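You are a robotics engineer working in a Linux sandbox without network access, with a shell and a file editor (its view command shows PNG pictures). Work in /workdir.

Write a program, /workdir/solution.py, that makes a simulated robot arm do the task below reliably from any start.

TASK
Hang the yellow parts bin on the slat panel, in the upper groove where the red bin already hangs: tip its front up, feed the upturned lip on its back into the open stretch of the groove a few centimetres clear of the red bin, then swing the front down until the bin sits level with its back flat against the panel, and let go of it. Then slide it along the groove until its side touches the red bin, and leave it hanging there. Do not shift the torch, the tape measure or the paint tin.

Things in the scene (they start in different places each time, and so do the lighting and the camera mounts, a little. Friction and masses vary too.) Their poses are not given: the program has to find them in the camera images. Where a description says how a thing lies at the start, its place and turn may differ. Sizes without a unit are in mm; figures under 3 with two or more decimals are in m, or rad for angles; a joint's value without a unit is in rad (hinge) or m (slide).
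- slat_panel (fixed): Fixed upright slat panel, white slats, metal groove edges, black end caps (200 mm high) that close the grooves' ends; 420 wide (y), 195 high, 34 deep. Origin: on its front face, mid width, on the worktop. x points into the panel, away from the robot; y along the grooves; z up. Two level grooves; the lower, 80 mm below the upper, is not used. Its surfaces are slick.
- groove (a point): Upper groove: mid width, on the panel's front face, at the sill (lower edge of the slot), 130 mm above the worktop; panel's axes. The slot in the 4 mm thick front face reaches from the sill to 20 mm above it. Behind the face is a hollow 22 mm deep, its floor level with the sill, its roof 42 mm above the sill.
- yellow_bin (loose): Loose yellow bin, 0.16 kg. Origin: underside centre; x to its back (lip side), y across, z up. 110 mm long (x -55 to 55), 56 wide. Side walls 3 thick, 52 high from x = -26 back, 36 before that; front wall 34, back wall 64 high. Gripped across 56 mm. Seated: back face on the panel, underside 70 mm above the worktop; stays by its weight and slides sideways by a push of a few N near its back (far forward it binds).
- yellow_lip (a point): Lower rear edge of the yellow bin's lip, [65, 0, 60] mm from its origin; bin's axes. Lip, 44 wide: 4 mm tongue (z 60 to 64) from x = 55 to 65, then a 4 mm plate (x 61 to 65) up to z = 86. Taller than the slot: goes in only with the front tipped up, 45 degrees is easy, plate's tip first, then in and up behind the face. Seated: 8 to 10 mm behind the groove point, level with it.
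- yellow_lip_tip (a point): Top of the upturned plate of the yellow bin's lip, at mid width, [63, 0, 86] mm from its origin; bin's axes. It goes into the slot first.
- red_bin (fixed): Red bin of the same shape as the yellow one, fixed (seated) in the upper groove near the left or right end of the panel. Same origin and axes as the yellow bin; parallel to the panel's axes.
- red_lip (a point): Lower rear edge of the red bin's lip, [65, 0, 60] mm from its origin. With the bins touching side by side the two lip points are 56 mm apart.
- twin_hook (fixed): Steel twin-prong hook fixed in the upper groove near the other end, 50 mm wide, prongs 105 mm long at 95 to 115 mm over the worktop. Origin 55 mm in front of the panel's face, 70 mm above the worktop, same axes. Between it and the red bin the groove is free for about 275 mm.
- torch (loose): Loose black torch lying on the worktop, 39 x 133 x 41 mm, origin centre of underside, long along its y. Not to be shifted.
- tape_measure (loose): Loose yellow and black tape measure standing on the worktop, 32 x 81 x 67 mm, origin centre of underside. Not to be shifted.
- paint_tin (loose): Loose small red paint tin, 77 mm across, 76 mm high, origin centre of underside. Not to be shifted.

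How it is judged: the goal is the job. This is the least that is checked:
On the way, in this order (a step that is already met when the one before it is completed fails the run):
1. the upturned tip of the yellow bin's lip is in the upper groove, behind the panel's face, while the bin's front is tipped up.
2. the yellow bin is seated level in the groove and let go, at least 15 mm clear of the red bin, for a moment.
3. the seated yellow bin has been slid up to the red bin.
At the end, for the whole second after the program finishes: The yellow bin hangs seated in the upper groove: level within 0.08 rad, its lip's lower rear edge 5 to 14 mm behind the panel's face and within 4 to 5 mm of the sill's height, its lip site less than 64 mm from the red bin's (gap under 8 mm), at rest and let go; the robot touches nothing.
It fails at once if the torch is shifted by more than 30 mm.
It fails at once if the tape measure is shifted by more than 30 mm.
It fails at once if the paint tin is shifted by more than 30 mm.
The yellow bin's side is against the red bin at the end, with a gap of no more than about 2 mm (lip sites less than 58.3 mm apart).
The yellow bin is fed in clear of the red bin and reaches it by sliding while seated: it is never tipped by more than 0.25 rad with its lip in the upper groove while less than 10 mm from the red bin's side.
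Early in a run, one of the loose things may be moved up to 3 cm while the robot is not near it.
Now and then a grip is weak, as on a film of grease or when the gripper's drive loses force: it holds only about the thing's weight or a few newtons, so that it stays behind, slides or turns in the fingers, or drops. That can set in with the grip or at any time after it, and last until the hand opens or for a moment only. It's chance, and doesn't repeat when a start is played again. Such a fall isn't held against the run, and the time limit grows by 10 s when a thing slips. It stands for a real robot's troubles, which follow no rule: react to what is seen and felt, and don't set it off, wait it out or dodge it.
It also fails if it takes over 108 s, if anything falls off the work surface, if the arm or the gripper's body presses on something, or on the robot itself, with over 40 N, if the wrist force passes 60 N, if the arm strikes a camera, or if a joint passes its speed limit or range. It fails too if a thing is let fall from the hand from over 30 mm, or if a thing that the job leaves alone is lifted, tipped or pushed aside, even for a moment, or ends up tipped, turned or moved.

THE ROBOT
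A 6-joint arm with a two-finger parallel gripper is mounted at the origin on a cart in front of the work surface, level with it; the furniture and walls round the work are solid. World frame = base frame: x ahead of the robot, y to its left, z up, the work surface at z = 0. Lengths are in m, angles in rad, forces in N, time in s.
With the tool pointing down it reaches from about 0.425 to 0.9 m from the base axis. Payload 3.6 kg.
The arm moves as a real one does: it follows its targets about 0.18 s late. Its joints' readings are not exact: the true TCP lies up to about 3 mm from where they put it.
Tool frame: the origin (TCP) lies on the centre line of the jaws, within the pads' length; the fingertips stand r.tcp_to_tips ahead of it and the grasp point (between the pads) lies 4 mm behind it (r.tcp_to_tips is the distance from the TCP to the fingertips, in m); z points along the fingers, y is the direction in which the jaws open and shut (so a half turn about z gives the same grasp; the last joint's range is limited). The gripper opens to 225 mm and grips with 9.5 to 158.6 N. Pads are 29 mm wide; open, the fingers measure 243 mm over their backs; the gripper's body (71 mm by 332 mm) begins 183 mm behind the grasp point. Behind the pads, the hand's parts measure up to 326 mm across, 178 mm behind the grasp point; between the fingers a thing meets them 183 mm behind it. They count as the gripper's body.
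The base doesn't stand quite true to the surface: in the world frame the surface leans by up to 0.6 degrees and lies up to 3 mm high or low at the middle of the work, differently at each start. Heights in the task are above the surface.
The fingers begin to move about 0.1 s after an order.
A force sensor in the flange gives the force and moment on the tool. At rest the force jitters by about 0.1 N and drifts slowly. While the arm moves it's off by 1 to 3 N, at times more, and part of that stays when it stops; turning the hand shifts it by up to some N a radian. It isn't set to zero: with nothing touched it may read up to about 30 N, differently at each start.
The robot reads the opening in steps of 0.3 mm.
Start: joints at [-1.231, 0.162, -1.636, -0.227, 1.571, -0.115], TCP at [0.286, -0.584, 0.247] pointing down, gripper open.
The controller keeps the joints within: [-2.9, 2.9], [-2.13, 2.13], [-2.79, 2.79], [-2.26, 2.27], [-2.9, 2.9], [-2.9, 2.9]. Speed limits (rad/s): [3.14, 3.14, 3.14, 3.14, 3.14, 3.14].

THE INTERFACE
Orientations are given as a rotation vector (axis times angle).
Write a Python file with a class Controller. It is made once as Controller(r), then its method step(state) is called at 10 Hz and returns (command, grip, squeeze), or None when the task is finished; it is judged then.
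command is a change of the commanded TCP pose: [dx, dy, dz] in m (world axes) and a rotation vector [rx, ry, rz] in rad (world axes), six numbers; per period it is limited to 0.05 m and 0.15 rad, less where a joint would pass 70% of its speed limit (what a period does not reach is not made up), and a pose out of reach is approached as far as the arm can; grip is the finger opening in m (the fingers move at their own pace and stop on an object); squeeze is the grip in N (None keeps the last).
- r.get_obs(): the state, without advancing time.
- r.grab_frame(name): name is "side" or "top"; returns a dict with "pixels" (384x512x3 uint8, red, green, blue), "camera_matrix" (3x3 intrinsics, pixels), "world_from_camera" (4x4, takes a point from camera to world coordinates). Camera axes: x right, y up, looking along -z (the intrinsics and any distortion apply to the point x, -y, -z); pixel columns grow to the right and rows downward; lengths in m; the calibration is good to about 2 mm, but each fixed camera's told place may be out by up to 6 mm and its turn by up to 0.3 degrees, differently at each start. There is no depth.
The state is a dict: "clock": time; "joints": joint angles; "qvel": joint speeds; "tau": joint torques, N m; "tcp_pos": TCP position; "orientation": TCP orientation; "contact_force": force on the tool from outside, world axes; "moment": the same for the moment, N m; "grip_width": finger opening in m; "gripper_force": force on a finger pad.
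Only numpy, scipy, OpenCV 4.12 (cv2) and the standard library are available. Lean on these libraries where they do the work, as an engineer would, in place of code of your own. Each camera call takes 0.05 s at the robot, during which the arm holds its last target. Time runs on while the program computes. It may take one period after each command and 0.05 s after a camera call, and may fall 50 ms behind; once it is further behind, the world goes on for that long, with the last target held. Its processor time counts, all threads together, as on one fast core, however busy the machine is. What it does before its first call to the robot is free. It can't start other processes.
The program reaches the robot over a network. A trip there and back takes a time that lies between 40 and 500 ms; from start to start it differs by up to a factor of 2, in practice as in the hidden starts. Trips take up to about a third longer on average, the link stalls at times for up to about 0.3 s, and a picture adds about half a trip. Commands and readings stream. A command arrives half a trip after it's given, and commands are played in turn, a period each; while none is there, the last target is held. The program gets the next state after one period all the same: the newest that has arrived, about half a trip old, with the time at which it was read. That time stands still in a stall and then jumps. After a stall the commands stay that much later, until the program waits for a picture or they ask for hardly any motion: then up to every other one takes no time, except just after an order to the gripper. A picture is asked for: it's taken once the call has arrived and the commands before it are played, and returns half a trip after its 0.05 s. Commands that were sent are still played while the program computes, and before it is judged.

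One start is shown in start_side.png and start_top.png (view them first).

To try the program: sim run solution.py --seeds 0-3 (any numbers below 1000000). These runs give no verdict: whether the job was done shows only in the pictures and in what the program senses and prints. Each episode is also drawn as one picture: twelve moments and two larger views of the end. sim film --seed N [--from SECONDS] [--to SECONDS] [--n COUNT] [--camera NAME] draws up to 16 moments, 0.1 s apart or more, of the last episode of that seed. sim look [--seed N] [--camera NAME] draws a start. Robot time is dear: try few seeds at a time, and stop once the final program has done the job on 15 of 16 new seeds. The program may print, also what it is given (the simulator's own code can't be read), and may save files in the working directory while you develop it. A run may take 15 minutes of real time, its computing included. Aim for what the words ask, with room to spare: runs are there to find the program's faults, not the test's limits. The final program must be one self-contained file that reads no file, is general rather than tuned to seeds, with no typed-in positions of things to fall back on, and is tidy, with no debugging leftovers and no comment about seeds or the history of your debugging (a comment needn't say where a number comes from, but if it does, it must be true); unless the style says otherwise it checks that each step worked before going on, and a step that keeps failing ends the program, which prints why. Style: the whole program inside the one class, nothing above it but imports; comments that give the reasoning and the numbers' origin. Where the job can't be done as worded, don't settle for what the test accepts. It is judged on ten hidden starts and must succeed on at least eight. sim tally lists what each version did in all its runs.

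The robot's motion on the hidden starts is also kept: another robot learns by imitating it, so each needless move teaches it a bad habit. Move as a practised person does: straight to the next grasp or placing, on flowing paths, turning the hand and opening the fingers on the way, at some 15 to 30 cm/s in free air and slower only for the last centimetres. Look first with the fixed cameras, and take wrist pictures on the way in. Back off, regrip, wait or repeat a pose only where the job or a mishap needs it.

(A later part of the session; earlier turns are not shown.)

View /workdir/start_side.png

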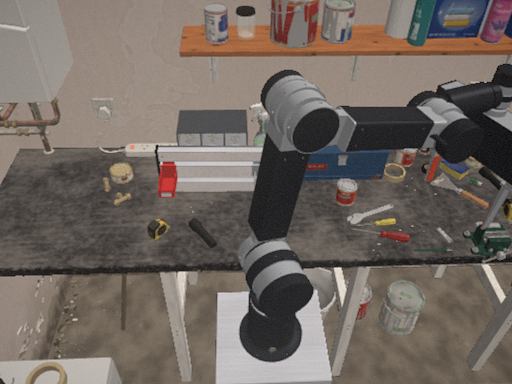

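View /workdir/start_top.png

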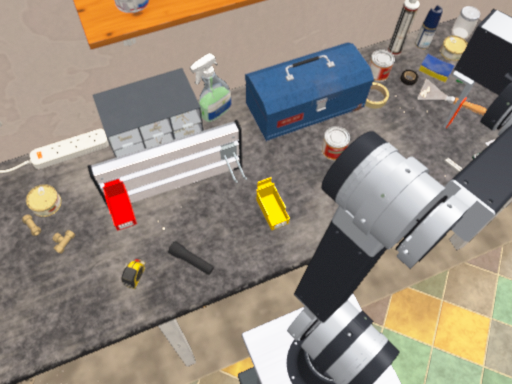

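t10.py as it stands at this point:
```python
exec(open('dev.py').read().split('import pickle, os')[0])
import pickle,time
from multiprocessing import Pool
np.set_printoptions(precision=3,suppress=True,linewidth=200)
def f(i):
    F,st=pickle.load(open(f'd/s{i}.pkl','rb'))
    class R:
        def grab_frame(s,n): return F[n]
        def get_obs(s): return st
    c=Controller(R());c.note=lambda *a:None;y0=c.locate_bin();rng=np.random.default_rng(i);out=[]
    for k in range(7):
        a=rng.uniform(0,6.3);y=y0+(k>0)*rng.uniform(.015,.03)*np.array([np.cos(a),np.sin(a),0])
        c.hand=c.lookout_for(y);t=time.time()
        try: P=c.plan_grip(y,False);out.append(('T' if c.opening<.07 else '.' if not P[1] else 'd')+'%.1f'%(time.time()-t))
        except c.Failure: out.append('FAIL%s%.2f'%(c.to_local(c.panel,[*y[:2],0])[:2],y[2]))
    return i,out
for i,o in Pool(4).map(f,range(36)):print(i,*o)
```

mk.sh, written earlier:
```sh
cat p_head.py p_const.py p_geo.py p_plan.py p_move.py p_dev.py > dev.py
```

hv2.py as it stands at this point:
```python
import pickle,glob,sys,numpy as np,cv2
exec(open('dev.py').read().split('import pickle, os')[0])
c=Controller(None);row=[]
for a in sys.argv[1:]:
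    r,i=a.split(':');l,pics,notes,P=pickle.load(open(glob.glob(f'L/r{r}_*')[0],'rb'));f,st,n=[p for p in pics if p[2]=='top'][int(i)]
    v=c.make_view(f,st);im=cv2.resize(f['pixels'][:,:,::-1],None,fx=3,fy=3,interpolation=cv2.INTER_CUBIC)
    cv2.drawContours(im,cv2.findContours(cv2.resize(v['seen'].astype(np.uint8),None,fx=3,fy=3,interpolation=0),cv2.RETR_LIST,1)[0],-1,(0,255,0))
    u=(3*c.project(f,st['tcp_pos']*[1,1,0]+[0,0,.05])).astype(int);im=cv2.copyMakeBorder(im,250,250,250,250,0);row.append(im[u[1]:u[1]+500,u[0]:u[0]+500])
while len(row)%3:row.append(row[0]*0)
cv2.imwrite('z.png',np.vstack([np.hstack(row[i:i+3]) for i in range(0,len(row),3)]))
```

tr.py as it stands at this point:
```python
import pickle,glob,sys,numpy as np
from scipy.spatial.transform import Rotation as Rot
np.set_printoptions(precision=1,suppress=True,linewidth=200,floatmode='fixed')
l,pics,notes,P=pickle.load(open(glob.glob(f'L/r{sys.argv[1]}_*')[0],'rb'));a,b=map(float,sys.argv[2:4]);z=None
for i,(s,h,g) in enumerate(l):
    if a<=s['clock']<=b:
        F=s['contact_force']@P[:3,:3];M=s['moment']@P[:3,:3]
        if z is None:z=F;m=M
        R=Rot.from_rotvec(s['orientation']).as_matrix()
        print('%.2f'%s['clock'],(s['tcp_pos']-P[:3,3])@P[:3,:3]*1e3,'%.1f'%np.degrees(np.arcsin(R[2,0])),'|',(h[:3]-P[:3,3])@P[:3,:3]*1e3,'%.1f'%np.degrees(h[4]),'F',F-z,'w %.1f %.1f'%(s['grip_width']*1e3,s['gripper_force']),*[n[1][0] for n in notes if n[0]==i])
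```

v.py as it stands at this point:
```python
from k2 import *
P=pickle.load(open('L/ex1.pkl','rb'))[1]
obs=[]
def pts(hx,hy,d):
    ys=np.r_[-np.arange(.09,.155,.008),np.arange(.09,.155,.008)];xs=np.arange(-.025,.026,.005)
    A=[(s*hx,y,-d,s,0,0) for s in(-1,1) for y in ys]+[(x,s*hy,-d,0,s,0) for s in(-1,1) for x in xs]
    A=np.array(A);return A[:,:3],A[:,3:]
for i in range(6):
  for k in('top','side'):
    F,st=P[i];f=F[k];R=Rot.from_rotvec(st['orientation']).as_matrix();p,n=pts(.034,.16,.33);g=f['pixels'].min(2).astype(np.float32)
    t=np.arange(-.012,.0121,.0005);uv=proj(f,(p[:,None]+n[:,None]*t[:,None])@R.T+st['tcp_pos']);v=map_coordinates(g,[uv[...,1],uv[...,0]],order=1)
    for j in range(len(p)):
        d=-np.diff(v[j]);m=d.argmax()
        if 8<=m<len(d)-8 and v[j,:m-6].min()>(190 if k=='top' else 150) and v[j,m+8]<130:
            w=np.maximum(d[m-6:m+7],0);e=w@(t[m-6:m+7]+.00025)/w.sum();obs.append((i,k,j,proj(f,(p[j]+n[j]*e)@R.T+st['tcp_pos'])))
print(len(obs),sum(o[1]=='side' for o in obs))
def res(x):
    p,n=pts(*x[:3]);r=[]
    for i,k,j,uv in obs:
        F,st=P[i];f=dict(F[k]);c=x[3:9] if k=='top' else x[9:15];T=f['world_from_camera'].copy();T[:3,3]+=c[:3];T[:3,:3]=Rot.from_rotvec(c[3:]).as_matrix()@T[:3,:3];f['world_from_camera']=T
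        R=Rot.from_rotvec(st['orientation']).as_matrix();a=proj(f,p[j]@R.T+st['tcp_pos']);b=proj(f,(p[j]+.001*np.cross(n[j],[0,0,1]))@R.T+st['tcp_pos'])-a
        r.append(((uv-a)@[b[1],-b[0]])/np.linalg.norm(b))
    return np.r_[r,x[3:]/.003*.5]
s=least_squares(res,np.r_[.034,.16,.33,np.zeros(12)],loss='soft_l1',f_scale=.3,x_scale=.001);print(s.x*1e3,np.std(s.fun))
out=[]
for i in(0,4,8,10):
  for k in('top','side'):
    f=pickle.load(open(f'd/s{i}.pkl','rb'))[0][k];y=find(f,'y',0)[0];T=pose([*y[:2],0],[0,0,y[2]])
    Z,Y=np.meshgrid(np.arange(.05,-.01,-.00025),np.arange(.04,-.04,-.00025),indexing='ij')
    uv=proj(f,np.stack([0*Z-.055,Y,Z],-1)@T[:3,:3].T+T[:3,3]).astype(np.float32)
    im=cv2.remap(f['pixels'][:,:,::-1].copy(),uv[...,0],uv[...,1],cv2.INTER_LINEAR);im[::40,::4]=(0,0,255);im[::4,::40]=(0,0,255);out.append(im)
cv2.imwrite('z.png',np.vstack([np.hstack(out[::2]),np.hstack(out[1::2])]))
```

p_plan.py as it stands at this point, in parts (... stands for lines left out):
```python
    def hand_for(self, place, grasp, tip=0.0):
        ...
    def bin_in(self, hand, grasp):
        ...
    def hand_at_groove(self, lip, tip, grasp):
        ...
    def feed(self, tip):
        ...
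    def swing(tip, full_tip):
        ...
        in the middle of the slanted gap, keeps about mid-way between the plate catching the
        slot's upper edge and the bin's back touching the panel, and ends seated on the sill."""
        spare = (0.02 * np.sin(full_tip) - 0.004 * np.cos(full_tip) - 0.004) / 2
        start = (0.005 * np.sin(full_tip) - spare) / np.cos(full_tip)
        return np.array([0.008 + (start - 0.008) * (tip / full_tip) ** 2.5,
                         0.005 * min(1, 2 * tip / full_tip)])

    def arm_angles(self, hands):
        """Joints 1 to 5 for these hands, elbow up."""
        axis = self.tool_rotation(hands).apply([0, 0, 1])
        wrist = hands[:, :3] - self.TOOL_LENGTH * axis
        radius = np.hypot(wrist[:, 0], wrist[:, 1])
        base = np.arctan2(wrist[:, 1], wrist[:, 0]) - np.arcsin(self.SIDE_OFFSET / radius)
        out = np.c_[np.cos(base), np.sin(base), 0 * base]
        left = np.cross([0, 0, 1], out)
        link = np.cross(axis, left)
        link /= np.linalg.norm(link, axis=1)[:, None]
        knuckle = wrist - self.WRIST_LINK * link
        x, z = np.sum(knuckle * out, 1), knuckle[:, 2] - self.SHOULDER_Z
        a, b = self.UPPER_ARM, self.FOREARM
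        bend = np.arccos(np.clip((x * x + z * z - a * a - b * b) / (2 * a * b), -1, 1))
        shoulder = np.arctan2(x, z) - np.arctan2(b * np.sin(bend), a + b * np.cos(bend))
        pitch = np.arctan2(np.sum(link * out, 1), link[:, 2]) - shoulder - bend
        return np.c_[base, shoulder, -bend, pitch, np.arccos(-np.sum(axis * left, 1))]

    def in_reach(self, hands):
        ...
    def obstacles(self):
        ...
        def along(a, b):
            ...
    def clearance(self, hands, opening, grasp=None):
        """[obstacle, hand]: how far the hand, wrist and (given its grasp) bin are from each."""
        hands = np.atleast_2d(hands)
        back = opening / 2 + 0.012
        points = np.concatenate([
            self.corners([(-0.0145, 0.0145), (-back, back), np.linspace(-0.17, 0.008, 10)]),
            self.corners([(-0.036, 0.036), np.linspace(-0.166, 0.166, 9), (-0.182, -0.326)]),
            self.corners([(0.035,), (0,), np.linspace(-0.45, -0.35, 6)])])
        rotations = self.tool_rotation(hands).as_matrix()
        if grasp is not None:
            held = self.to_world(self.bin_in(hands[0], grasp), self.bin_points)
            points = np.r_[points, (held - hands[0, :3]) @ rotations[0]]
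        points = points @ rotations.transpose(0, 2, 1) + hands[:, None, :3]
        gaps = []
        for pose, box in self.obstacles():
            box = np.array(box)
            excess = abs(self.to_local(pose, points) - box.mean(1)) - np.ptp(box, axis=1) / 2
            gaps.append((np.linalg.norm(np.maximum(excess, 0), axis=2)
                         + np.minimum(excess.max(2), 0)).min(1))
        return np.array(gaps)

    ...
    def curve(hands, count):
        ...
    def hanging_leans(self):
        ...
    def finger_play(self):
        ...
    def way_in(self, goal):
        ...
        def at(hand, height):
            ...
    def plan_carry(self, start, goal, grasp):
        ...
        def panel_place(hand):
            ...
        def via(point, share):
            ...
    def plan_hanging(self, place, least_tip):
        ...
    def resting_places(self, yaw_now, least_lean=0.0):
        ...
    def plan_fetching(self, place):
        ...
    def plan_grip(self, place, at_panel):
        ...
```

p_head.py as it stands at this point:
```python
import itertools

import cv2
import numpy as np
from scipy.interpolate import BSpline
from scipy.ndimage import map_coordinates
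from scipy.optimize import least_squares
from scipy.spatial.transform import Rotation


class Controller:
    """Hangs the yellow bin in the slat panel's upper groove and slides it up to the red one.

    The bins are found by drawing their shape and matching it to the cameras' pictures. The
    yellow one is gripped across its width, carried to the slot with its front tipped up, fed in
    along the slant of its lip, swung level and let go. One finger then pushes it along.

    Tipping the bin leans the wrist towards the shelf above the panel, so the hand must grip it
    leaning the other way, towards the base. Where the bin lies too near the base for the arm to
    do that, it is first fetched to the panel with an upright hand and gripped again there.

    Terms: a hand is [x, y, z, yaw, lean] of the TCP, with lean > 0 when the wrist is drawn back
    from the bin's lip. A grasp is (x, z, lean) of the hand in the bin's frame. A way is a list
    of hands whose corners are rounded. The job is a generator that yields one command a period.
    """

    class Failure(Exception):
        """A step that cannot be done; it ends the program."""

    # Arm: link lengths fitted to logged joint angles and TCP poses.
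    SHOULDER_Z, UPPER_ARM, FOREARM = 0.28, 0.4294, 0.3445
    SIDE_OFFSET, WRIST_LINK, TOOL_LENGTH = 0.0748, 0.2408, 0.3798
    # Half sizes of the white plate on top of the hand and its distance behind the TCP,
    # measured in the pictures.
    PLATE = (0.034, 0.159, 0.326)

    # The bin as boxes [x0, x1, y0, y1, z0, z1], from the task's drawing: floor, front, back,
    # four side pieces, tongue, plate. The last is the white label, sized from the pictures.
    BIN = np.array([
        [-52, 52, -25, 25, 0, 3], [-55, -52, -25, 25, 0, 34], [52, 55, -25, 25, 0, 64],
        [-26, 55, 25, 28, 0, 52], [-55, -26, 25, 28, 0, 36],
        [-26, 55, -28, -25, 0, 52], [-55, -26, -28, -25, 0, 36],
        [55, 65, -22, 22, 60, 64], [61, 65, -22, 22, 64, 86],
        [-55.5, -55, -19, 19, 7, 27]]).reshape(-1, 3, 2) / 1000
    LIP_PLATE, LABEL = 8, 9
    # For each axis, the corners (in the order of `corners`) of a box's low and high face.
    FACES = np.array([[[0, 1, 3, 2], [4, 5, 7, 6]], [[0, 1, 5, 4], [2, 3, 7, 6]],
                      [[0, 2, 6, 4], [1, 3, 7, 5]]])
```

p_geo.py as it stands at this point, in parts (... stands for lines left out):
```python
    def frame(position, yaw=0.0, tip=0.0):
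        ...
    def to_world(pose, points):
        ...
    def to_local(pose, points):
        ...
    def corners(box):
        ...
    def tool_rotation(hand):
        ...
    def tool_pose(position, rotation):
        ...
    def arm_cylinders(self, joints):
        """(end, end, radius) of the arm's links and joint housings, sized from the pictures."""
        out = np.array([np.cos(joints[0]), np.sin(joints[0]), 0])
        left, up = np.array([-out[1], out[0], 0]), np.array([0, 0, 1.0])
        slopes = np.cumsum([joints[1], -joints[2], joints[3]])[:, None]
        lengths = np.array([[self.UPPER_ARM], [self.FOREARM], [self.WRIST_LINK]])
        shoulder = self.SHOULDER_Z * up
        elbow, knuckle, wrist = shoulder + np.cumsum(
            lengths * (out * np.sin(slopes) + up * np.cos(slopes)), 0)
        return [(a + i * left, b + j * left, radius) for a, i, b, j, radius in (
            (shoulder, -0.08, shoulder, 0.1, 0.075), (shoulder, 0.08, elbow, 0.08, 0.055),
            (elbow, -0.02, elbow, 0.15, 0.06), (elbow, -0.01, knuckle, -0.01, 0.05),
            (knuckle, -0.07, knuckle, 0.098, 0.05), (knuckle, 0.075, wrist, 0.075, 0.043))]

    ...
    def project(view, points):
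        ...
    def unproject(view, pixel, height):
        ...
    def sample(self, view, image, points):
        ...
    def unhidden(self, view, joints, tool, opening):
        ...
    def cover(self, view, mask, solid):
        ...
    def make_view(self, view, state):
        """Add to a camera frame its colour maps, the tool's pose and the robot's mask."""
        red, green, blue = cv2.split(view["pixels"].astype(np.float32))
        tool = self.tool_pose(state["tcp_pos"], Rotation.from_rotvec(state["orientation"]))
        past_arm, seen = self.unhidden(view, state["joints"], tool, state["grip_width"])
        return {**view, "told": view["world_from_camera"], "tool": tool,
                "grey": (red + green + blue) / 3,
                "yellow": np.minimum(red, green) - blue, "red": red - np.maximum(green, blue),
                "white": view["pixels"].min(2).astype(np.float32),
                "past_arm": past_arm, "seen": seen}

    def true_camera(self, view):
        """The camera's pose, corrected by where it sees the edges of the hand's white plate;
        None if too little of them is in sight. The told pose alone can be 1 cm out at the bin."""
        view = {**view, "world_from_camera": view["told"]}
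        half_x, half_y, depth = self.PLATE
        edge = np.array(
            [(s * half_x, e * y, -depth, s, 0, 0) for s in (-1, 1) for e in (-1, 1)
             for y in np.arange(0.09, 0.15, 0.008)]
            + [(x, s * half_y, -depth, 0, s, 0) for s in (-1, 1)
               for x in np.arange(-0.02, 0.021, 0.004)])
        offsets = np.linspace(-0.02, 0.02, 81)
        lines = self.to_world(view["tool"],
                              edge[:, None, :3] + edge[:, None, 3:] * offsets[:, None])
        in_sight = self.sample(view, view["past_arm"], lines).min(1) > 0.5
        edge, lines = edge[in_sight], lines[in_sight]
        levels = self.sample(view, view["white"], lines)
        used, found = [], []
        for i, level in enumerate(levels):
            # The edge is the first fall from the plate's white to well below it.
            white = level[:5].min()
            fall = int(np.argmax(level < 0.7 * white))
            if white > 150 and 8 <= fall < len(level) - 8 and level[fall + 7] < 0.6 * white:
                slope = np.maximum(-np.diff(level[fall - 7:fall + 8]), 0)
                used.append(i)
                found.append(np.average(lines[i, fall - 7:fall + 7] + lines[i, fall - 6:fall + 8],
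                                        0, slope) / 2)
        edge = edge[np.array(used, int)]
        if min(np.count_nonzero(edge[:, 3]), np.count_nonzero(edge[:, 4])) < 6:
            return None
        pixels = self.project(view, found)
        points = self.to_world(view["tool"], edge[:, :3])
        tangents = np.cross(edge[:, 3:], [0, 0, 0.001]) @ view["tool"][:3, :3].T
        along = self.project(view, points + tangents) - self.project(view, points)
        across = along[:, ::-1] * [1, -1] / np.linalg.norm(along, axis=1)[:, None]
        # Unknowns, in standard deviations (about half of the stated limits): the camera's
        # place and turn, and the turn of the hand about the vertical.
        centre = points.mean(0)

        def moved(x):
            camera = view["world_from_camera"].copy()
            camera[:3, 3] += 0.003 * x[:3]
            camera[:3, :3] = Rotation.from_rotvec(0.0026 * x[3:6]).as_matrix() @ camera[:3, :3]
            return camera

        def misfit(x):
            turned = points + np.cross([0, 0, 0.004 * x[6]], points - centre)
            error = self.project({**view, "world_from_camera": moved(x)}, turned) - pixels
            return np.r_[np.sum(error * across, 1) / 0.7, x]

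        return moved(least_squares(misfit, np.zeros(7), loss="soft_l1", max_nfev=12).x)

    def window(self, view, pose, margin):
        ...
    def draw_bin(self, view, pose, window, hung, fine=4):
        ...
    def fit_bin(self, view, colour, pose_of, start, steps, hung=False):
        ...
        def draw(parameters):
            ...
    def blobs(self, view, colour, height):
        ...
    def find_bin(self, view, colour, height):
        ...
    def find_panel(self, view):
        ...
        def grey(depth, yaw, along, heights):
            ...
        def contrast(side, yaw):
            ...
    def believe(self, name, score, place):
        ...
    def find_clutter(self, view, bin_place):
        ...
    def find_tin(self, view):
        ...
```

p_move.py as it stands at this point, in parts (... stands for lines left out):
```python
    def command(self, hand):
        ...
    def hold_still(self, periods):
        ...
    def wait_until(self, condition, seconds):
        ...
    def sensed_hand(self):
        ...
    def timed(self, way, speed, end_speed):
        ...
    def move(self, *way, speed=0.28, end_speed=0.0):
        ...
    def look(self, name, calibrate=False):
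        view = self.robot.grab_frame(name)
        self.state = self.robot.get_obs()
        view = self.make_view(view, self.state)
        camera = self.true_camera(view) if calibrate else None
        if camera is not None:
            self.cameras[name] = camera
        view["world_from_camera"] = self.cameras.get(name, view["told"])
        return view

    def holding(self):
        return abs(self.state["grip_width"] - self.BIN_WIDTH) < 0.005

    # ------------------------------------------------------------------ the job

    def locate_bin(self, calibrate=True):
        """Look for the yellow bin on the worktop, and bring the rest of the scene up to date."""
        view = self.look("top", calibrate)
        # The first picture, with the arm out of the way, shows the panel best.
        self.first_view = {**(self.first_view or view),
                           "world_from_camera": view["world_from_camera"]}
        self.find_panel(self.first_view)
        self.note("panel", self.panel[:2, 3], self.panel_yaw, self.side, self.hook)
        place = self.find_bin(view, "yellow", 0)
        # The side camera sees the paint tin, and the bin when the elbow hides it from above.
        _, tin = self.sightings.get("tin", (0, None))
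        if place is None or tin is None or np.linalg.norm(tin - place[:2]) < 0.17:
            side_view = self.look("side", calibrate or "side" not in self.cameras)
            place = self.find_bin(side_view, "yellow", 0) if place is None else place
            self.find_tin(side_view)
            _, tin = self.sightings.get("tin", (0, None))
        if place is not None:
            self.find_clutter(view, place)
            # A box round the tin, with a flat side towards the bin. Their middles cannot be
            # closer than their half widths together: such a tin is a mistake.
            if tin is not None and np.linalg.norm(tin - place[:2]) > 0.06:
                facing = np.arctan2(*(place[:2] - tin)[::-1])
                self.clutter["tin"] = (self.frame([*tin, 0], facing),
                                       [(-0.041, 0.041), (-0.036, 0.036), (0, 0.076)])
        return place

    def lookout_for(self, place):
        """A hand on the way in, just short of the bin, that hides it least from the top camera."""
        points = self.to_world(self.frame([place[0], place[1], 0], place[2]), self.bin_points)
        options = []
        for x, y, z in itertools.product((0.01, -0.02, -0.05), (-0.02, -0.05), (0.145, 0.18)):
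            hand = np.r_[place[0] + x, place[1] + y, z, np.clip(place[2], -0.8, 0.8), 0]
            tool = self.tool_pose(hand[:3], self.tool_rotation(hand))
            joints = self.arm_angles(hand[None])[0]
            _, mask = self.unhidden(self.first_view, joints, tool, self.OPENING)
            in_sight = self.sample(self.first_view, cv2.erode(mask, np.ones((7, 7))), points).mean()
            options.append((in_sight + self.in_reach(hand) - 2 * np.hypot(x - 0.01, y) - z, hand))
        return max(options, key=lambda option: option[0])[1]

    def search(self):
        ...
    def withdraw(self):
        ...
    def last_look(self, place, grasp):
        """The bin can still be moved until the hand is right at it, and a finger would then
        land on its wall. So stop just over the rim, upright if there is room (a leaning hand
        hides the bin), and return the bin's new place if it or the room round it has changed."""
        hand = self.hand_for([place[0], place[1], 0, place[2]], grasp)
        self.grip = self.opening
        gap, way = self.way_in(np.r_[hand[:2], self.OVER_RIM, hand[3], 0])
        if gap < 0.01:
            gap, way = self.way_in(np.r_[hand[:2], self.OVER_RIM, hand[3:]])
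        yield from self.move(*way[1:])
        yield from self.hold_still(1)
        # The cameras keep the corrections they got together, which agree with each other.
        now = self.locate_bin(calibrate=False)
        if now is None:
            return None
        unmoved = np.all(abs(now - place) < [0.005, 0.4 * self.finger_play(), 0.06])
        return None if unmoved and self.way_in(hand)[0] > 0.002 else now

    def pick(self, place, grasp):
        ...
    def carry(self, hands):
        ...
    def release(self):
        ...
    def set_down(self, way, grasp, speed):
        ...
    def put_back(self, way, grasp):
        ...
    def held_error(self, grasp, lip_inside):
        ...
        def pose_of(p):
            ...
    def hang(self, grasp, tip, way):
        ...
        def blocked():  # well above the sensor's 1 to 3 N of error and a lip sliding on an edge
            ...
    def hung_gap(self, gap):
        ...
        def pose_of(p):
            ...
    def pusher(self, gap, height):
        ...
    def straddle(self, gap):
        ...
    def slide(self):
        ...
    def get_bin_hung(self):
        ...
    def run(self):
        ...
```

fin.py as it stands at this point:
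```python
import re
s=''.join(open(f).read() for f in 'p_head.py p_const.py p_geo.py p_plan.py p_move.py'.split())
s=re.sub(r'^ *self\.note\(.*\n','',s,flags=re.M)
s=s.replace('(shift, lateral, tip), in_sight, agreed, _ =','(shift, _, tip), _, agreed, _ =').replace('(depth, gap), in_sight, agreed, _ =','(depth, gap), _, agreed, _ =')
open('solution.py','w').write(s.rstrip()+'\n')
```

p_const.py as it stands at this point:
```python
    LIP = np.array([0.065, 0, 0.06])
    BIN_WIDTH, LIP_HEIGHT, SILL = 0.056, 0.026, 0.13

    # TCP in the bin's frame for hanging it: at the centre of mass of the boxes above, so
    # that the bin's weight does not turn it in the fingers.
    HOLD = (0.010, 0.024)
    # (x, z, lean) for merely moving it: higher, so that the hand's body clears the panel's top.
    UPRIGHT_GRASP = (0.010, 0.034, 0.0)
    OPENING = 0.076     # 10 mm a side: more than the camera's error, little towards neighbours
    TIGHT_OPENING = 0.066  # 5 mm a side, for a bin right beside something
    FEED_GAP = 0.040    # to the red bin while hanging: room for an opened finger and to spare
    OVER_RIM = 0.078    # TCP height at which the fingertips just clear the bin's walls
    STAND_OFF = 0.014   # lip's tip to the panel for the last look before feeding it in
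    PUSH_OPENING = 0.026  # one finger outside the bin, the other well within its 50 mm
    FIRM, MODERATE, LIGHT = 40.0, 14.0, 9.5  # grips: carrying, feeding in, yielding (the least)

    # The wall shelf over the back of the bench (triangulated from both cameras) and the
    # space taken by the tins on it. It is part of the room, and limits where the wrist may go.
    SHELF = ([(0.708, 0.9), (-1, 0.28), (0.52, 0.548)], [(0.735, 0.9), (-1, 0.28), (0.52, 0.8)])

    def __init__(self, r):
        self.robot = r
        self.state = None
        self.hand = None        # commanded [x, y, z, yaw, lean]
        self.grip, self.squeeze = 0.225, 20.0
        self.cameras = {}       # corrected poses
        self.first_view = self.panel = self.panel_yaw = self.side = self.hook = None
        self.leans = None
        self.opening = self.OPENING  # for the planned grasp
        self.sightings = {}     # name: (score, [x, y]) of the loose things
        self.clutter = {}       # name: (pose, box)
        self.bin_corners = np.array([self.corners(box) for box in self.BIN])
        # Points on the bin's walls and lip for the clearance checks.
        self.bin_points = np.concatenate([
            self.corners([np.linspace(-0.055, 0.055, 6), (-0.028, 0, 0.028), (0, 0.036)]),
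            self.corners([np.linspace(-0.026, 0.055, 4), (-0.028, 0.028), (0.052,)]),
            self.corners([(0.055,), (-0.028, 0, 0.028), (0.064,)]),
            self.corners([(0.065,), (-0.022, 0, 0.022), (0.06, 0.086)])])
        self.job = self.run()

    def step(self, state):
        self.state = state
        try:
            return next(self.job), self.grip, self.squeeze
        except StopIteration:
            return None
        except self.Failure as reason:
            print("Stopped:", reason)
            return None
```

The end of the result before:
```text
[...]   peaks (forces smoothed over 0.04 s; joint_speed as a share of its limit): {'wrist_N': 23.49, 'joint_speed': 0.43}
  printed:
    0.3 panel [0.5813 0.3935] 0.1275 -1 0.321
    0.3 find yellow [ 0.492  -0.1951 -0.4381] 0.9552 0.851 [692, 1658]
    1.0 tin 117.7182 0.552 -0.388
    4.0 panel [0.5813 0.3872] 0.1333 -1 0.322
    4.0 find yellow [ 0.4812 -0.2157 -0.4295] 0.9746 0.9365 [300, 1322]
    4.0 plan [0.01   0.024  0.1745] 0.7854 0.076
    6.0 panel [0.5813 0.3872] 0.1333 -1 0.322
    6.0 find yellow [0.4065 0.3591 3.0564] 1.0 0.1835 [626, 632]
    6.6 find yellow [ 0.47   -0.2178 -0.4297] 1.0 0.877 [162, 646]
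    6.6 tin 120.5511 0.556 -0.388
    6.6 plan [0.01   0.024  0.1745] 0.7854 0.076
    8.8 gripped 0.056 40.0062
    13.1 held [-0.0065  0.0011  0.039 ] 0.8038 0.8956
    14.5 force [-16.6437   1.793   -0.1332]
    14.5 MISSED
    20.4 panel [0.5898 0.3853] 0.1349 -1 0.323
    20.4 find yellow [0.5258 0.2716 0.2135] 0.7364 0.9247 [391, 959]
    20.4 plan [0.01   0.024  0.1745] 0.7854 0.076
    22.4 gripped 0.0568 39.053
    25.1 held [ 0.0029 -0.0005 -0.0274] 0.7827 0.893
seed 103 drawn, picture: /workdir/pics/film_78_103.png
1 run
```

```bash
cd /workdir; cp L/early.pkl L/r103_0.pkl; cat > t11.py <<'E'
import pickle,glob,sys,numpy as np,cv2
exec(open('dev.py').read().split('import pickle, os')[0])
np.set_printoptions(precision=4,suppress=True,linewidth=200)
c=Controller(None);c.note=lambda *a:None
l,pics,notes,P=pickle.load(open(glob.glob(f'L/r{sys.argv[1]}_*')[0],'rb'));ims=[]
for f,st,n in pics:
    v=c.make_view({**f,'world_from_camera':f['told']},st);cam=c.true_camera(v)
    d=lambda a:None if a is None else np.r_[(a[:3,3]-f['told'][:3,3])*1e3,np.degrees(Rotation.from_matrix(a[:3,:3]@f['told'][:3,:3].T).as_rotvec())].round(2)
    print(round(st['clock'],1),n,st['tcp_pos'],'told-bin',c.find_bin(v,'yellow',0),'cal',d(cam),'used',d(f['world_from_camera']))
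    ims.append(f['pixels'][:,:,::-1])
print(pics[0][0]['told'],pics[1][0]['told'])
while len(ims)%3:ims.append(ims[0]*0)
cv2.imwrite('z.png',np.vstack([np.hstack(ims[i:i+3]) for i in range(0,len(ims),3)]))
E
python3 t11.py 103; python3 tr.py 103 13 15.5
```

View /workdir/z.png

```text
0.3 top [ 0.2855 -0.5837  0.246 ] told-bin [ 0.4959 -0.1911 -0.436 ] cal [-1.56 -2.64 -0.05 -0.01  0.06 -0.12] used [-1.56 -2.64 -0.05 -0.01  0.06 -0.12]
1.0 side [ 0.2855 -0.5837  0.246 ] told-bin [ 0.4882 -0.1976 -0.4284] cal [-2.02 -2.93  0.08 -0.07  0.04 -0.25] used [-2.02 -2.93  0.08 -0.07  0.04 -0.25]
4.0 top [ 0.5016 -0.2154  0.1802] told-bin [ 0.4821 -0.2031 -0.4296] cal [-0.92 -3.1   1.18 -0.38  0.07 -0.02] used [-0.92 -3.1   1.18 -0.38  0.07 -0.02]
6.0 top [ 0.4907 -0.22    0.0789] told-bin None cal [-1.39 -4.45  0.06 -0.38  0.14 -0.02] used [-0.92 -3.1   1.18 -0.38  0.07 -0.02]
6.6 side [ 0.4904 -0.2202  0.0785] told-bin [ 0.4746 -0.2084 -0.4255] cal [ 0.08 -2.39  1.05 -0.1  -0.05 -0.1 ] used [-2.02 -2.93  0.08 -0.07  0.04 -0.25]
13.1 top [0.498  0.2786 0.1207] told-bin [ 0.5655  0.2946 -2.9643] cal [ 0.44 -4.99 -0.28 -0.14 -0.01 -0.11] used [-0.92 -3.1   1.18 -0.38  0.07 -0.02]
20.4 top [0.5236 0.2684 0.0319] told-bin [0.5197 0.2856 0.2136] cal [ 1.21 -3.82  3.61 -0.48 -0.11 -0.01] used [ 1.21 -3.82  3.61 -0.48 -0.11 -0.01]
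25.1 top [0.5062 0.2769 0.1204] told-bin [ 0.5696  0.2936 -2.9746] cal [ 1.21 -8.    0.28 -0.15 -0.05 -0.15] used [ 1.21 -3.82  3.61 -0.48 -0.11 -0.01]
[[-0.352   0.8026 -0.4816 -0.1219]
 [-0.936  -0.306   0.174   0.2413]
 [-0.0077  0.512   0.8589  1.2492]
 [ 0.      0.      0.      1.    ]] [[-0.0966  0.6828 -0.7242 -0.7159]
 [-0.9951 -0.0808  0.0566  0.0933]
 [-0.0199  0.7262  0.6872  1.2372]
 [ 0.      0.      0.      1.    ]]
13.23 [-105.2  -92.8  120.7] -35.0 | [-101.5  -92.8  123.3] -35.0 F [0.0 0.0 0.0] w 56.0 40.0
13.33 [-105.1  -92.7  120.7] -35.0 | [-99.4 -92.8 125.2] -35.0 F [ 0.1 -0.4  0.1] w 56.0 40.0
13.42 [-105.1  -92.6  120.7] -35.0 | [-97.2 -92.8 127.1] -35.0 F [-0.2 -0.3  0.1] w 56.0 40.0
13.54 [-105.0  -92.6  120.8] -35.0 | [-95.1 -92.8 128.9] -35.0 F [-0.4 -0.5 -0.1] w 56.0 14.0
13.64 [-104.5  -92.5  121.3] -35.0 | [-92.9 -92.8 130.8] -35.0 F [-0.4 -0.6  0.1] w 56.0 14.0
13.74 [-103.1  -92.3  122.6] -35.0 | [-90.7 -92.8 132.6] -35.0 F [-0.3 -1.0  0.1] w 56.0 14.0
13.82 [-101.7  -92.1  123.8] -35.0 | [-88.5 -92.8 134.4] -35.0 F [ 0.0 -0.4 -1.0] w 56.0 14.0
13.91 [-99.9 -92.1 125.5] -34.9 | [-86.2 -92.8 136.1] -35.0 F [-0.1 -0.7 -1.1] w 56.0 14.0
14.00 [-98.0 -92.0 127.2] -34.9 | [-83.8 -92.8 137.7] -35.0 F [-0.8  0.2 -0.4] w 56.0 14.0
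14.14 [-95.1 -91.7 129.8] -34.9 | [-81.3 -92.8 138.9] -35.0 F [ 0.2 -1.0 -0.2] w 56.0 14.0
14.21 [-93.7 -91.5 131.0] -34.9 | [-79.0 -92.8 140.7] -35.0 F [ 0.1  0.0 -0.2] w 56.0 14.0
14.32 [-91.3 -91.7 132.9] -34.9 | [-76.9 -92.8 142.6] -35.0 F [-0.2  0.5  0.3] w 56.0 14.0
14.43 [-89.5 -92.1 134.7] -35.0 | [-74.8 -92.8 144.5] -35.0 F [-7.5  0.4 -1.5] w 56.0 14.0
14.54 [-88.8 -92.3 136.0] -35.3 | [-76.5 -92.8 143.1] -35.0 F [-16.5   1.4   0.2] w 56.0 14.0 force MISSED
14.64 [-87.8 -92.2 137.3] -35.4 | [-80.3 -92.8 140.1] -35.0 F [-22.1   0.8   2.1] w 56.0 14.0
14.73 [-86.2 -92.2 138.6] -35.5 | [-84.1 -92.8 137.0] -35.0 F [-23.5   0.3   3.1] w 56.0 14.0
14.84 [-83.7 -92.1 140.4] -35.5 | [-88.0 -92.8 133.9] -35.0 F [-23.1  -0.5   3.0] w 56.0 14.0
14.93 [-81.6 -92.1 142.0] -35.5 | [-91.8 -92.8 130.8] -35.0 F [-20.5  -0.7   3.9] w 56.0 14.0
15.04 [-80.4 -92.1 143.0] -35.4 | [-95.7 -92.8 127.7] -35.0 F [-19.7  -0.3   3.9] w 56.0 14.0
15.13 [-80.5 -92.2 142.5] -35.4 | [-99.5 -92.8 124.7] -35.0 F [-10.5  -0.1   5.1] w 56.0 14.0
15.23 [-81.1 -92.8 138.7] -35.3 | [-103.4  -92.8  121.6] -35.0 F [ 0.9 -0.4  0.2] w 56.0 14.0
15.32 [-83.2 -93.2 136.2] -35.2 | [-105.1  -92.8  120.2] -35.0 F [ 0.4 -0.1  0.1] w 56.0 14.0
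15.44 [-87.8 -94.0 133.0] -35.1 | [-106.6  -92.8  119.9] -34.8 F [ 0.1 -0.1  0.8] w 56.0 14.0
```

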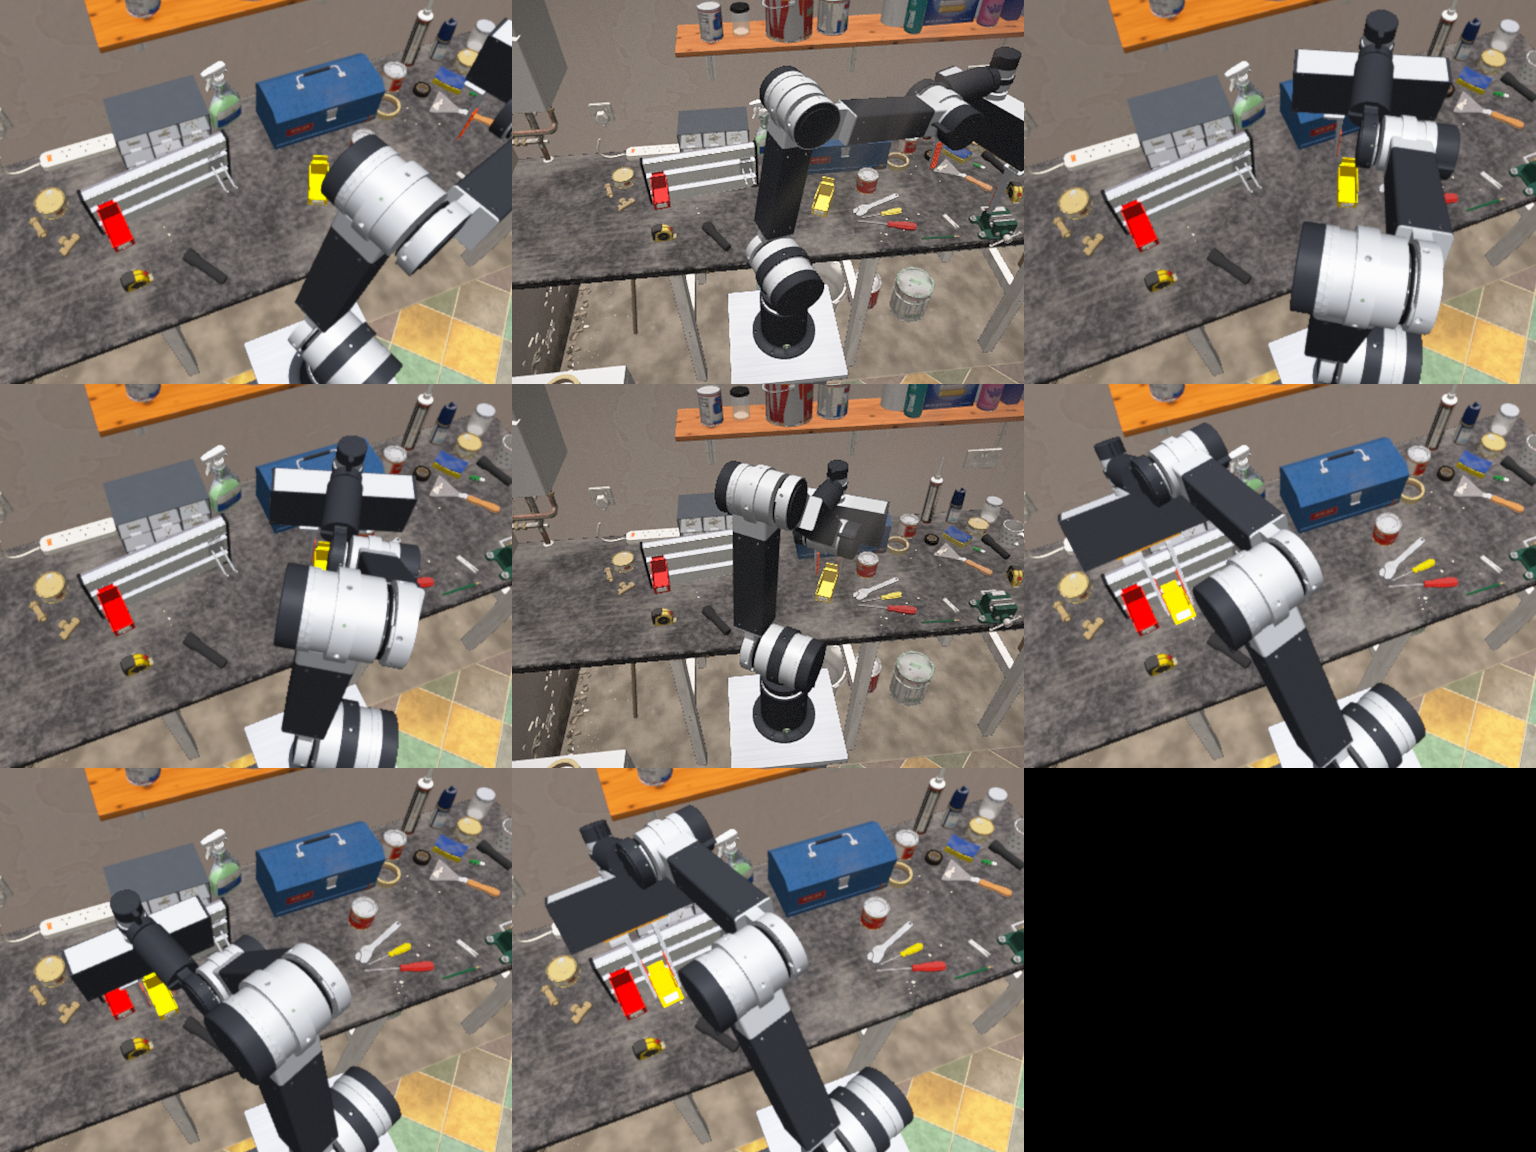

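```bash
cd /workdir; cat > t12.py <<'E'
import pickle,glob,sys,numpy as np,cv2
exec(open('dev.py').read().split('import pickle, os')[0])
np.set_printoptions(precision=3,suppress=True,linewidth=200)
c=Controller(None);c.note=lambda *a:None
def gap(j):
    o=[]
    for a,b,r in c.arm_cylinders(j)[3:]:
        p=np.linspace(a,b,30);box=np.array(c.SHELF[0]);e=abs(p-box.mean(1))-np.ptp(box,axis=1)/2
        o.append(np.linalg.norm(np.maximum(e,0),axis=1).min()-r)
    return o
for f in sorted(glob.glob('L/r*.pkl')):
    try:l,pics,notes,P=pickle.load(open(f,'rb'))
    except Exception as e: continue
    G=np.array([gap(s[0]['joints']) for s in l]);print(f,G.min(0),l[G[:,2].argmin()][0]['tcp_pos'])
l,pics,notes,P=pickle.load(open('L/r103_0.pkl','rb'))
for s in l[-8:]:print(s[0]['clock'],s[0]['tcp_pos'],np.array(gap(s[0]['joints'])),s[1],np.array(gap(c.arm_angles(s[1][None])[0])))
f,st,n=pics[-1];im=cv2.resize(f['pixels'][:,:,::-1],None,fx=4,fy=4,interpolation=cv2.INTER_CUBIC)
ang=np.linspace(0,6.283,32)[:,None]
for a,b,r in c.arm_cylinders(st['joints'])[3:]:
    _,u,v=np.linalg.svd((b-a)[None])[2];ring=r*(u*np.cos(ang)+v*np.sin(ang))
    cv2.polylines(im,[cv2.convexHull((c.project(f,np.r_[a+ring,b+ring])*4+1.5).astype(np.int32))],True,(0,255,0))
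for p in c.project(f,c.corners([(.708,.86),(.28,0),(.52,.548)]))*4+1.5:cv2.circle(im,tuple(p.astype(int)),3,(255,0,0),-1)
cv2.imwrite('z.png',im[:700,100:1100])
E
python3 t12.py
```

View /workdir/z.png

```text
L/r0_684.pkl [0.41  0.37  0.161] [ 0.505 -0.119  0.15 ]
L/r103_0.pkl [ 0.087  0.069 -0.005] [0.523 0.283 0.143]
L/r10_693.pkl [0.211 0.194 0.023] [0.52  0.283 0.15 ]
L/r11_369.pkl [0.233 0.229 0.011] [0.569 0.129 0.147]
L/r12_693.pkl [0.209 0.191 0.022] [0.515 0.283 0.148]
L/r13_571.pkl [0.213 0.199 0.012] [0.549 0.229 0.151]
L/r14_300.pkl [0.232 0.226 0.042] [0.462 0.133 0.14 ]
L/r15_982.pkl [0.23  0.225 0.009] [0.558 0.132 0.152]
L/r16_982.pkl [0.238 0.233 0.018] [0.55  0.133 0.146]
L/r17_369.pkl [0.237 0.233 0.014] [0.573 0.128 0.146]
L/r18_844.pkl [0.209 0.194 0.005] [0.595 0.249 0.148]
L/r19_982.pkl [0.235 0.23  0.014] [0.56  0.13  0.147]
L/r1_684.pkl [0.243 0.243 0.014] [0.567 0.088 0.145]
L/r20_982.pkl [0.233 0.229 0.014] [0.56  0.13  0.147]
L/r21_982.pkl [0.238 0.233 0.019] [0.549 0.133 0.145]
L/r22_849.pkl [0.226 0.216 0.015] [0.553 0.172 0.149]
L/r23_849.pkl [0.229 0.219 0.018] [0.55  0.172 0.147]
L/r24_1105.pkl [0.246 0.243 0.022] [0.521 0.059 0.147]
L/r2_305.pkl [0.209 0.191 0.02 ] [0.523 0.287 0.15 ]
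L/r3_844.pkl [0.21  0.196 0.006] [0.594 0.248 0.15 ]
L/r4_25.pkl [0.21  0.193 0.019] [0.531 0.257 0.151]
L/r5_571.pkl [0.345 0.327 0.141] [0.529 0.215 0.112]
L/r6_369.pkl [0.231 0.226 0.009] [0.572 0.131 0.147]
L/r7_1470.pkl [0.242 0.239 0.027] [0.517 0.108 0.144]
L/r8_300.pkl [0.487 0.429 0.239] [ 0.429 -0.096  0.153]
L/r9_982.pkl [0.236 0.232 0.017] [0.551 0.133 0.146]
25.175 [0.507 0.277 0.121] [0.101 0.083 0.021] [ 0.51   0.278  0.124  0.135 -0.611] [0.098 0.08  0.017]
25.2917 [0.507 0.277 0.121] [0.101 0.083 0.021] [ 0.512  0.278  0.126  0.135 -0.611] [0.096 0.078 0.014]
25.3833 [0.507 0.277 0.121] [0.101 0.083 0.021] [ 0.514  0.278  0.128  0.135 -0.611] [0.095 0.077 0.011]
25.4917 [0.507 0.277 0.121] [0.101 0.083 0.02 ] [ 0.516  0.278  0.13   0.135 -0.611] [0.093 0.076 0.009]
25.5917 [0.508 0.277 0.122] [0.1   0.082 0.019] [ 0.518  0.279  0.131  0.135 -0.611] [0.091 0.074 0.006]
25.6917 [0.509 0.277 0.123] [0.099 0.081 0.017] [ 0.52   0.279  0.133  0.135 -0.611] [0.09  0.072 0.003]
25.7833 [0.511 0.277 0.125] [0.098 0.08  0.015] [ 0.523  0.279  0.134  0.135 -0.611] [0.088 0.07  0.001]
25.85 [0.512 0.278 0.126] [0.097 0.079 0.014] [ 0.525  0.28   0.136  0.135 -0.611] [ 0.086  0.069 -0.002]
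```

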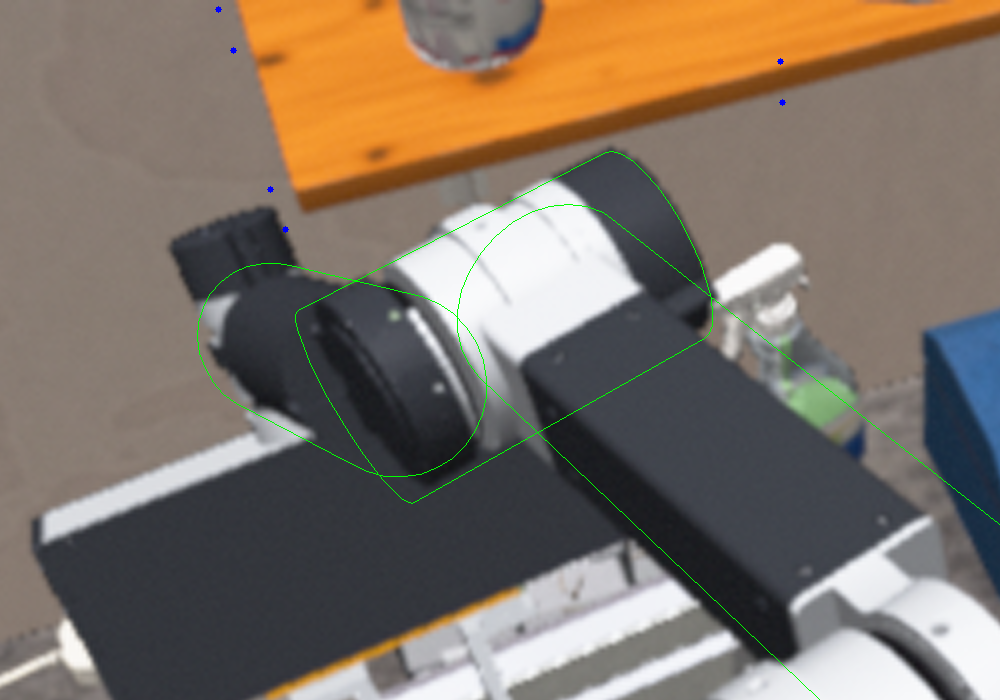

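```bash
cd /workdir; cat > t13.py <<'E'
exec(open('dev.py').read().split('import pickle, os')[0])
import pickle
class R:
    def grab_frame(s,n): return F[n]
    def get_obs(s): return st
for i in range(36):
    F,st=pickle.load(open(f'd/s{i}.pkl','rb'));c=Controller(R());c.note=lambda *a:None
    y=c.locate_bin();c.hand=c.lookout_for(y)
    try:
        L=c.hanging_leans();c.leans=L;r=c.resting_places(y[2])[0];c.hand=c.hand_for(r,c.UPRIGHT_GRASP);P=c.plan_grip(r[[0,1,3]],True)
        print(i,c.side,[(round(np.degrees(k)),round(np.degrees(v))) for k,v in L.items()],round(np.degrees(P[1])))
    except Exception as e:print(i,repr(e))
E
python3 t13.py > a1; python3 - <<'E'
def sub(f,a,b):
    s=open(f).read(); assert s.count(a)==1,(f,a,s.count(a)); open(f,'w').write(s.replace(a,b))
p='p_plan.py'
sub(p,'''    def arm_angles(self, hands):
        """Joints 1 to 5 for these hands, elbow up."""
        axis = self.tool_rotation(hands).apply([0, 0, 1])
        wrist = hands[:, :3] - self.TOOL_LENGTH * axis
        radius = np.hypot(wrist[:, 0], wrist[:, 1])
        base = np.arctan2(wrist[:, 1], wrist[:, 0]) - np.arcsin(self.SIDE_OFFSET / radius)
        out = np.c_[np.cos(base), np.sin(base), 0 * base]
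        left = np.cross([0, 0, 1], out)
        link = np.cross(axis, left)
        link /= np.linalg.norm(link, axis=1)[:, None]
        knuckle = wrist - self.WRIST_LINK * link
''','''    def wrist_link(self, hands):
        """For these hands: joint 1, and the ends (joints 4 and 5) of the link that carries them."""
        axis = self.tool_rotation(hands).apply([0, 0, 1])
        wrist = hands[:, :3] - self.TOOL_LENGTH * axis
        radius = np.hypot(wrist[:, 0], wrist[:, 1])
        base = np.arctan2(wrist[:, 1], wrist[:, 0]) - np.arcsin(self.SIDE_OFFSET / radius)
        link = np.cross(axis, np.c_[-np.sin(base), np.cos(base), 0 * base])
        return base, wrist - self.WRIST_LINK * link / np.linalg.norm(link, axis=1)[:, None], wrist

    def arm_angles(self, hands):
        """Joints 1 to 5 for these hands, elbow up."""
        base, knuckle, wrist = self.wrist_link(hands)
        out = np.c_[np.cos(base), np.sin(base), 0 * base]
        left, link = np.cross([0, 0, 1], out), wrist - knuckle
        axis = (hands[:, :3] - wrist) / self.TOOL_LENGTH
''')
sub(p,'''        gaps = []
        for pose, box in self.obstacles():
''','''        # The link before the wrist is a row of balls.
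        _, knuckle, wrist = self.wrist_link(hands)
        radii = np.r_[np.zeros(points.shape[1]), np.full(13, self.WRIST_RADIUS)]
        points = np.concatenate([points, np.linspace(knuckle, wrist, 13, axis=1)], 1)
        gaps = []
        for pose, box in self.obstacles():
''')
sub(p,'''+ np.minimum(excess.max(2), 0)).min(1))''','''+ np.minimum(excess.max(2), 0) - radii).min(1))''')
sub('p_head.py','''    # Half sizes of''','''    WRIST_RADIUS = 0.043  # of the link before the wrist, sized from the pictures
    # Half sizes of''')
sub('p_geo.py','(knuckle, -0.07, knuckle, 0.098, 0.05), (knuckle, 0.075, wrist, 0.075, 0.043))]','(knuckle, -0.07, knuckle, 0.098, 0.05),\n            (knuckle, 0.075, wrist, 0.075, self.WRIST_RADIUS))]')
m='p_move.py'
sub(m,'''        # The first picture, with the arm out of the way, shows the panel best.
        self.first_view = {**(self.first_view or view),
                           "world_from_camera": view["world_from_camera"]}
        self.find_panel(self.first_view)
''','''        # The first picture, with the arm out of the way, shows the panel best.
        self.find_panel(self.first_views["top"])
''')
sub(m,'''            side_view = self.look("side", calibrate or "side" not in self.cameras)
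            place = self.find_bin(side_view, "yellow", 0) if place is None else place
''','''            side_view = self.look("side", calibrate=True)
            place = self.bin_from_side(side_view) if place is None else place
''')
sub(m,'''    def locate_bin(self''','''    def bin_from_side(self, view):
        """The yellow bin's place by the side camera. The panel is placed by the top camera, and
        the two can differ by 1 cm: where both saw the bin at the start, that is taken out."""
        place = self.find_bin(view, "yellow", 0)
        if place is None:
            return None
        top, side = [self.find_bin(self.first_views[name], "yellow", 0) for name in ("top", "side")]
        if top is not None and side is not None and np.all(abs(top - side) < [0.02, 0.02, 0.1]):
            place[:2] += (top - side)[:2]
        return place

    def locate_bin(self''')
sub(m,'''        view = self.robot.grab_frame(name)
''','''        """Take a picture. The camera's first one is kept, and always has its latest pose."""
        view = self.robot.grab_frame(name)
''')
sub(m,'''        camera = self.true_camera(view) if calibrate else None
        if camera is not None:
            self.cameras[name] = camera
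        view["world_from_camera"] = self.cameras.get(name, view["told"])
        return view
''','''        first = self.first_views.setdefault(name, view)
        camera = self.true_camera(view) if calibrate else None
        if camera is not None:
            first["world_from_camera"] = camera
        view["world_from_camera"] = first["world_from_camera"]
        return view
''')
sub(m,'''        options = []
        for x, y, z in''','''        view, options = self.first_views["top"], []
        for x, y, z in''')
sub(m,'self.unhidden(self.first_view,','self.unhidden(view,')
sub(m,'self.sample(self.first_view,','self.sample(view,')
sub(m,'''        # The cameras keep the corrections they got together, which agree with each other.
''','''        # The top camera keeps its correction, so that only a true move shows as one.
''')
sub('p_const.py','''        self.cameras = {}       # corrected poses
        self.first_view = self.panel = self.panel_yaw = self.side = self.hook = None
        self.leans = None
''','''        self.first_views = {}   # by camera
        self.panel = self.panel_yaw = self.side = self.hook = self.leans = None
''')
E
sh mk.sh; python3 t13.py > a2; paste -d'\n' a1 a2 | uniq -u; grep -n "first_view\b\|self.cameras" p_*.py; python3 - <<'E'
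import pickle,glob,sys,numpy as np,cv2
exec(open('/workdir/dev.py').read().split('import pickle, os')[0])
l,pics,notes,P=pickle.load(open('/workdir/L/r103_0.pkl','rb'))
class R:
    i=-1
    def grab_frame(s,n):
        s.i+=1;f=pics[s.i][0];assert pics[s.i][2]==n;return {**f,'world_from_camera':f['told']}
    def get_obs(s): return pics[s.i][1]
c=Controller(R());c.note=lambda *a:None
print(c.locate_bin(),c.locate_bin(),c.locate_bin(False),c.hanging_leans())
j=np.array([s[0]['joints'][:5] for s in l]);H=[]
for s in l:c.state=s[0];H.append(c.sensed_hand())
print(abs(c.arm_angles(np.array(H))-j).max(0))
E
```

```text
2 1 [(42, 30), (39, 28), (36, 25), (33, 22)] 42
2 1 [(42, 31), (39, 28), (36, 25), (33, 22)] 42
9 -1 [(42, 31), (39, 28), (36, 26), (33, 23)] 42
9 -1 [(42, 32), (39, 29), (36, 26), (33, 23)] 42
14 1 [(42, 32), (39, 29), (36, 27), (33, 24)] 42
14 1 [(39, 30), (36, 27), (33, 24)] 39
16 -1 [(42, 31), (39, 28), (36, 26), (33, 23)] 42
16 -1 [(42, 32), (39, 29), (36, 26), (33, 23)] 42
22 -1 [(45, 37), (42, 34), (39, 31), (36, 28), (33, 25)] 45
22 -1 [(45, 38), (42, 35), (39, 32), (36, 29), (33, 26)] 45
[ 0.49196557 -0.19508705 -0.43810411] [ 0.48121587 -0.21566132 -0.429501  ] [ 0.48146988 -0.21444702 -0.42772882] {np.float64(0.7853981633974483): np.float64(0.4363323129985824), np.float64(0.7330382858376184): np.float64(0.3839724354387525), np.float64(0.6806784082777885): np.float64(0.33161255787892263), np.float64(0.6283185307179586): np.float64(0.2617993877991494), np.float64(0.5759586531581288): np.float64(0.19198621771937624)}
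[0.00767137 0.00267234 0.00456308 0.00487392 0.00835201]
```

```bash
cd /workdir; python3 fin.py; python3 -m pyflakes solution.py; awk 'length>100' solution.py; OMP_NUM_THREADS=1 python3 t10.py | grep -E "T|FAIL"; sim run dev.py --seeds 103
```

```text
6 .0.6 .0.7 T1.4 .0.6 .0.6 T1.3 T1.3
30 T0.4 .0.2 .0.2 .0.2 .0.2 .0.2 FAIL[-0.086 -0.275]0.43
seed 103: ran (1.92 s, 0.13 s of it while the program computed)
  peaks (forces smoothed over 0.04 s; joint_speed as a share of its limit): {'wrist_N': 0.28, 'joint_speed': 0.0}
  printed:
    0.3 panel [0.5813 0.3935] 0.1275 -1 0.321
    0.3 find yellow [ 0.492  -0.1951 -0.4381] 0.9552 0.851 [692, 1658]
    Traceback (most recent call last):
      File "/workdir/dev.py", line 1141, in step
        try: c = super().step(st)
                 ~~~~~~~~~~~~^^^^
      File "/workdir/dev.py", line 92, in step
        return next(self.job), self.grip, self.squeeze
               ~~~~^^^^^^^^^^
      File "/workdir/dev.py", line 1104, in run
        place = self.locate_bin()
      File "/workdir/dev.py", line 819, in locate_bin
        side_view = self.look("side", calibrate=True)
    TypeError: Controller.look() got an unexpected keyword argument 'calibrate'
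    
    log 26_318
1 run
```

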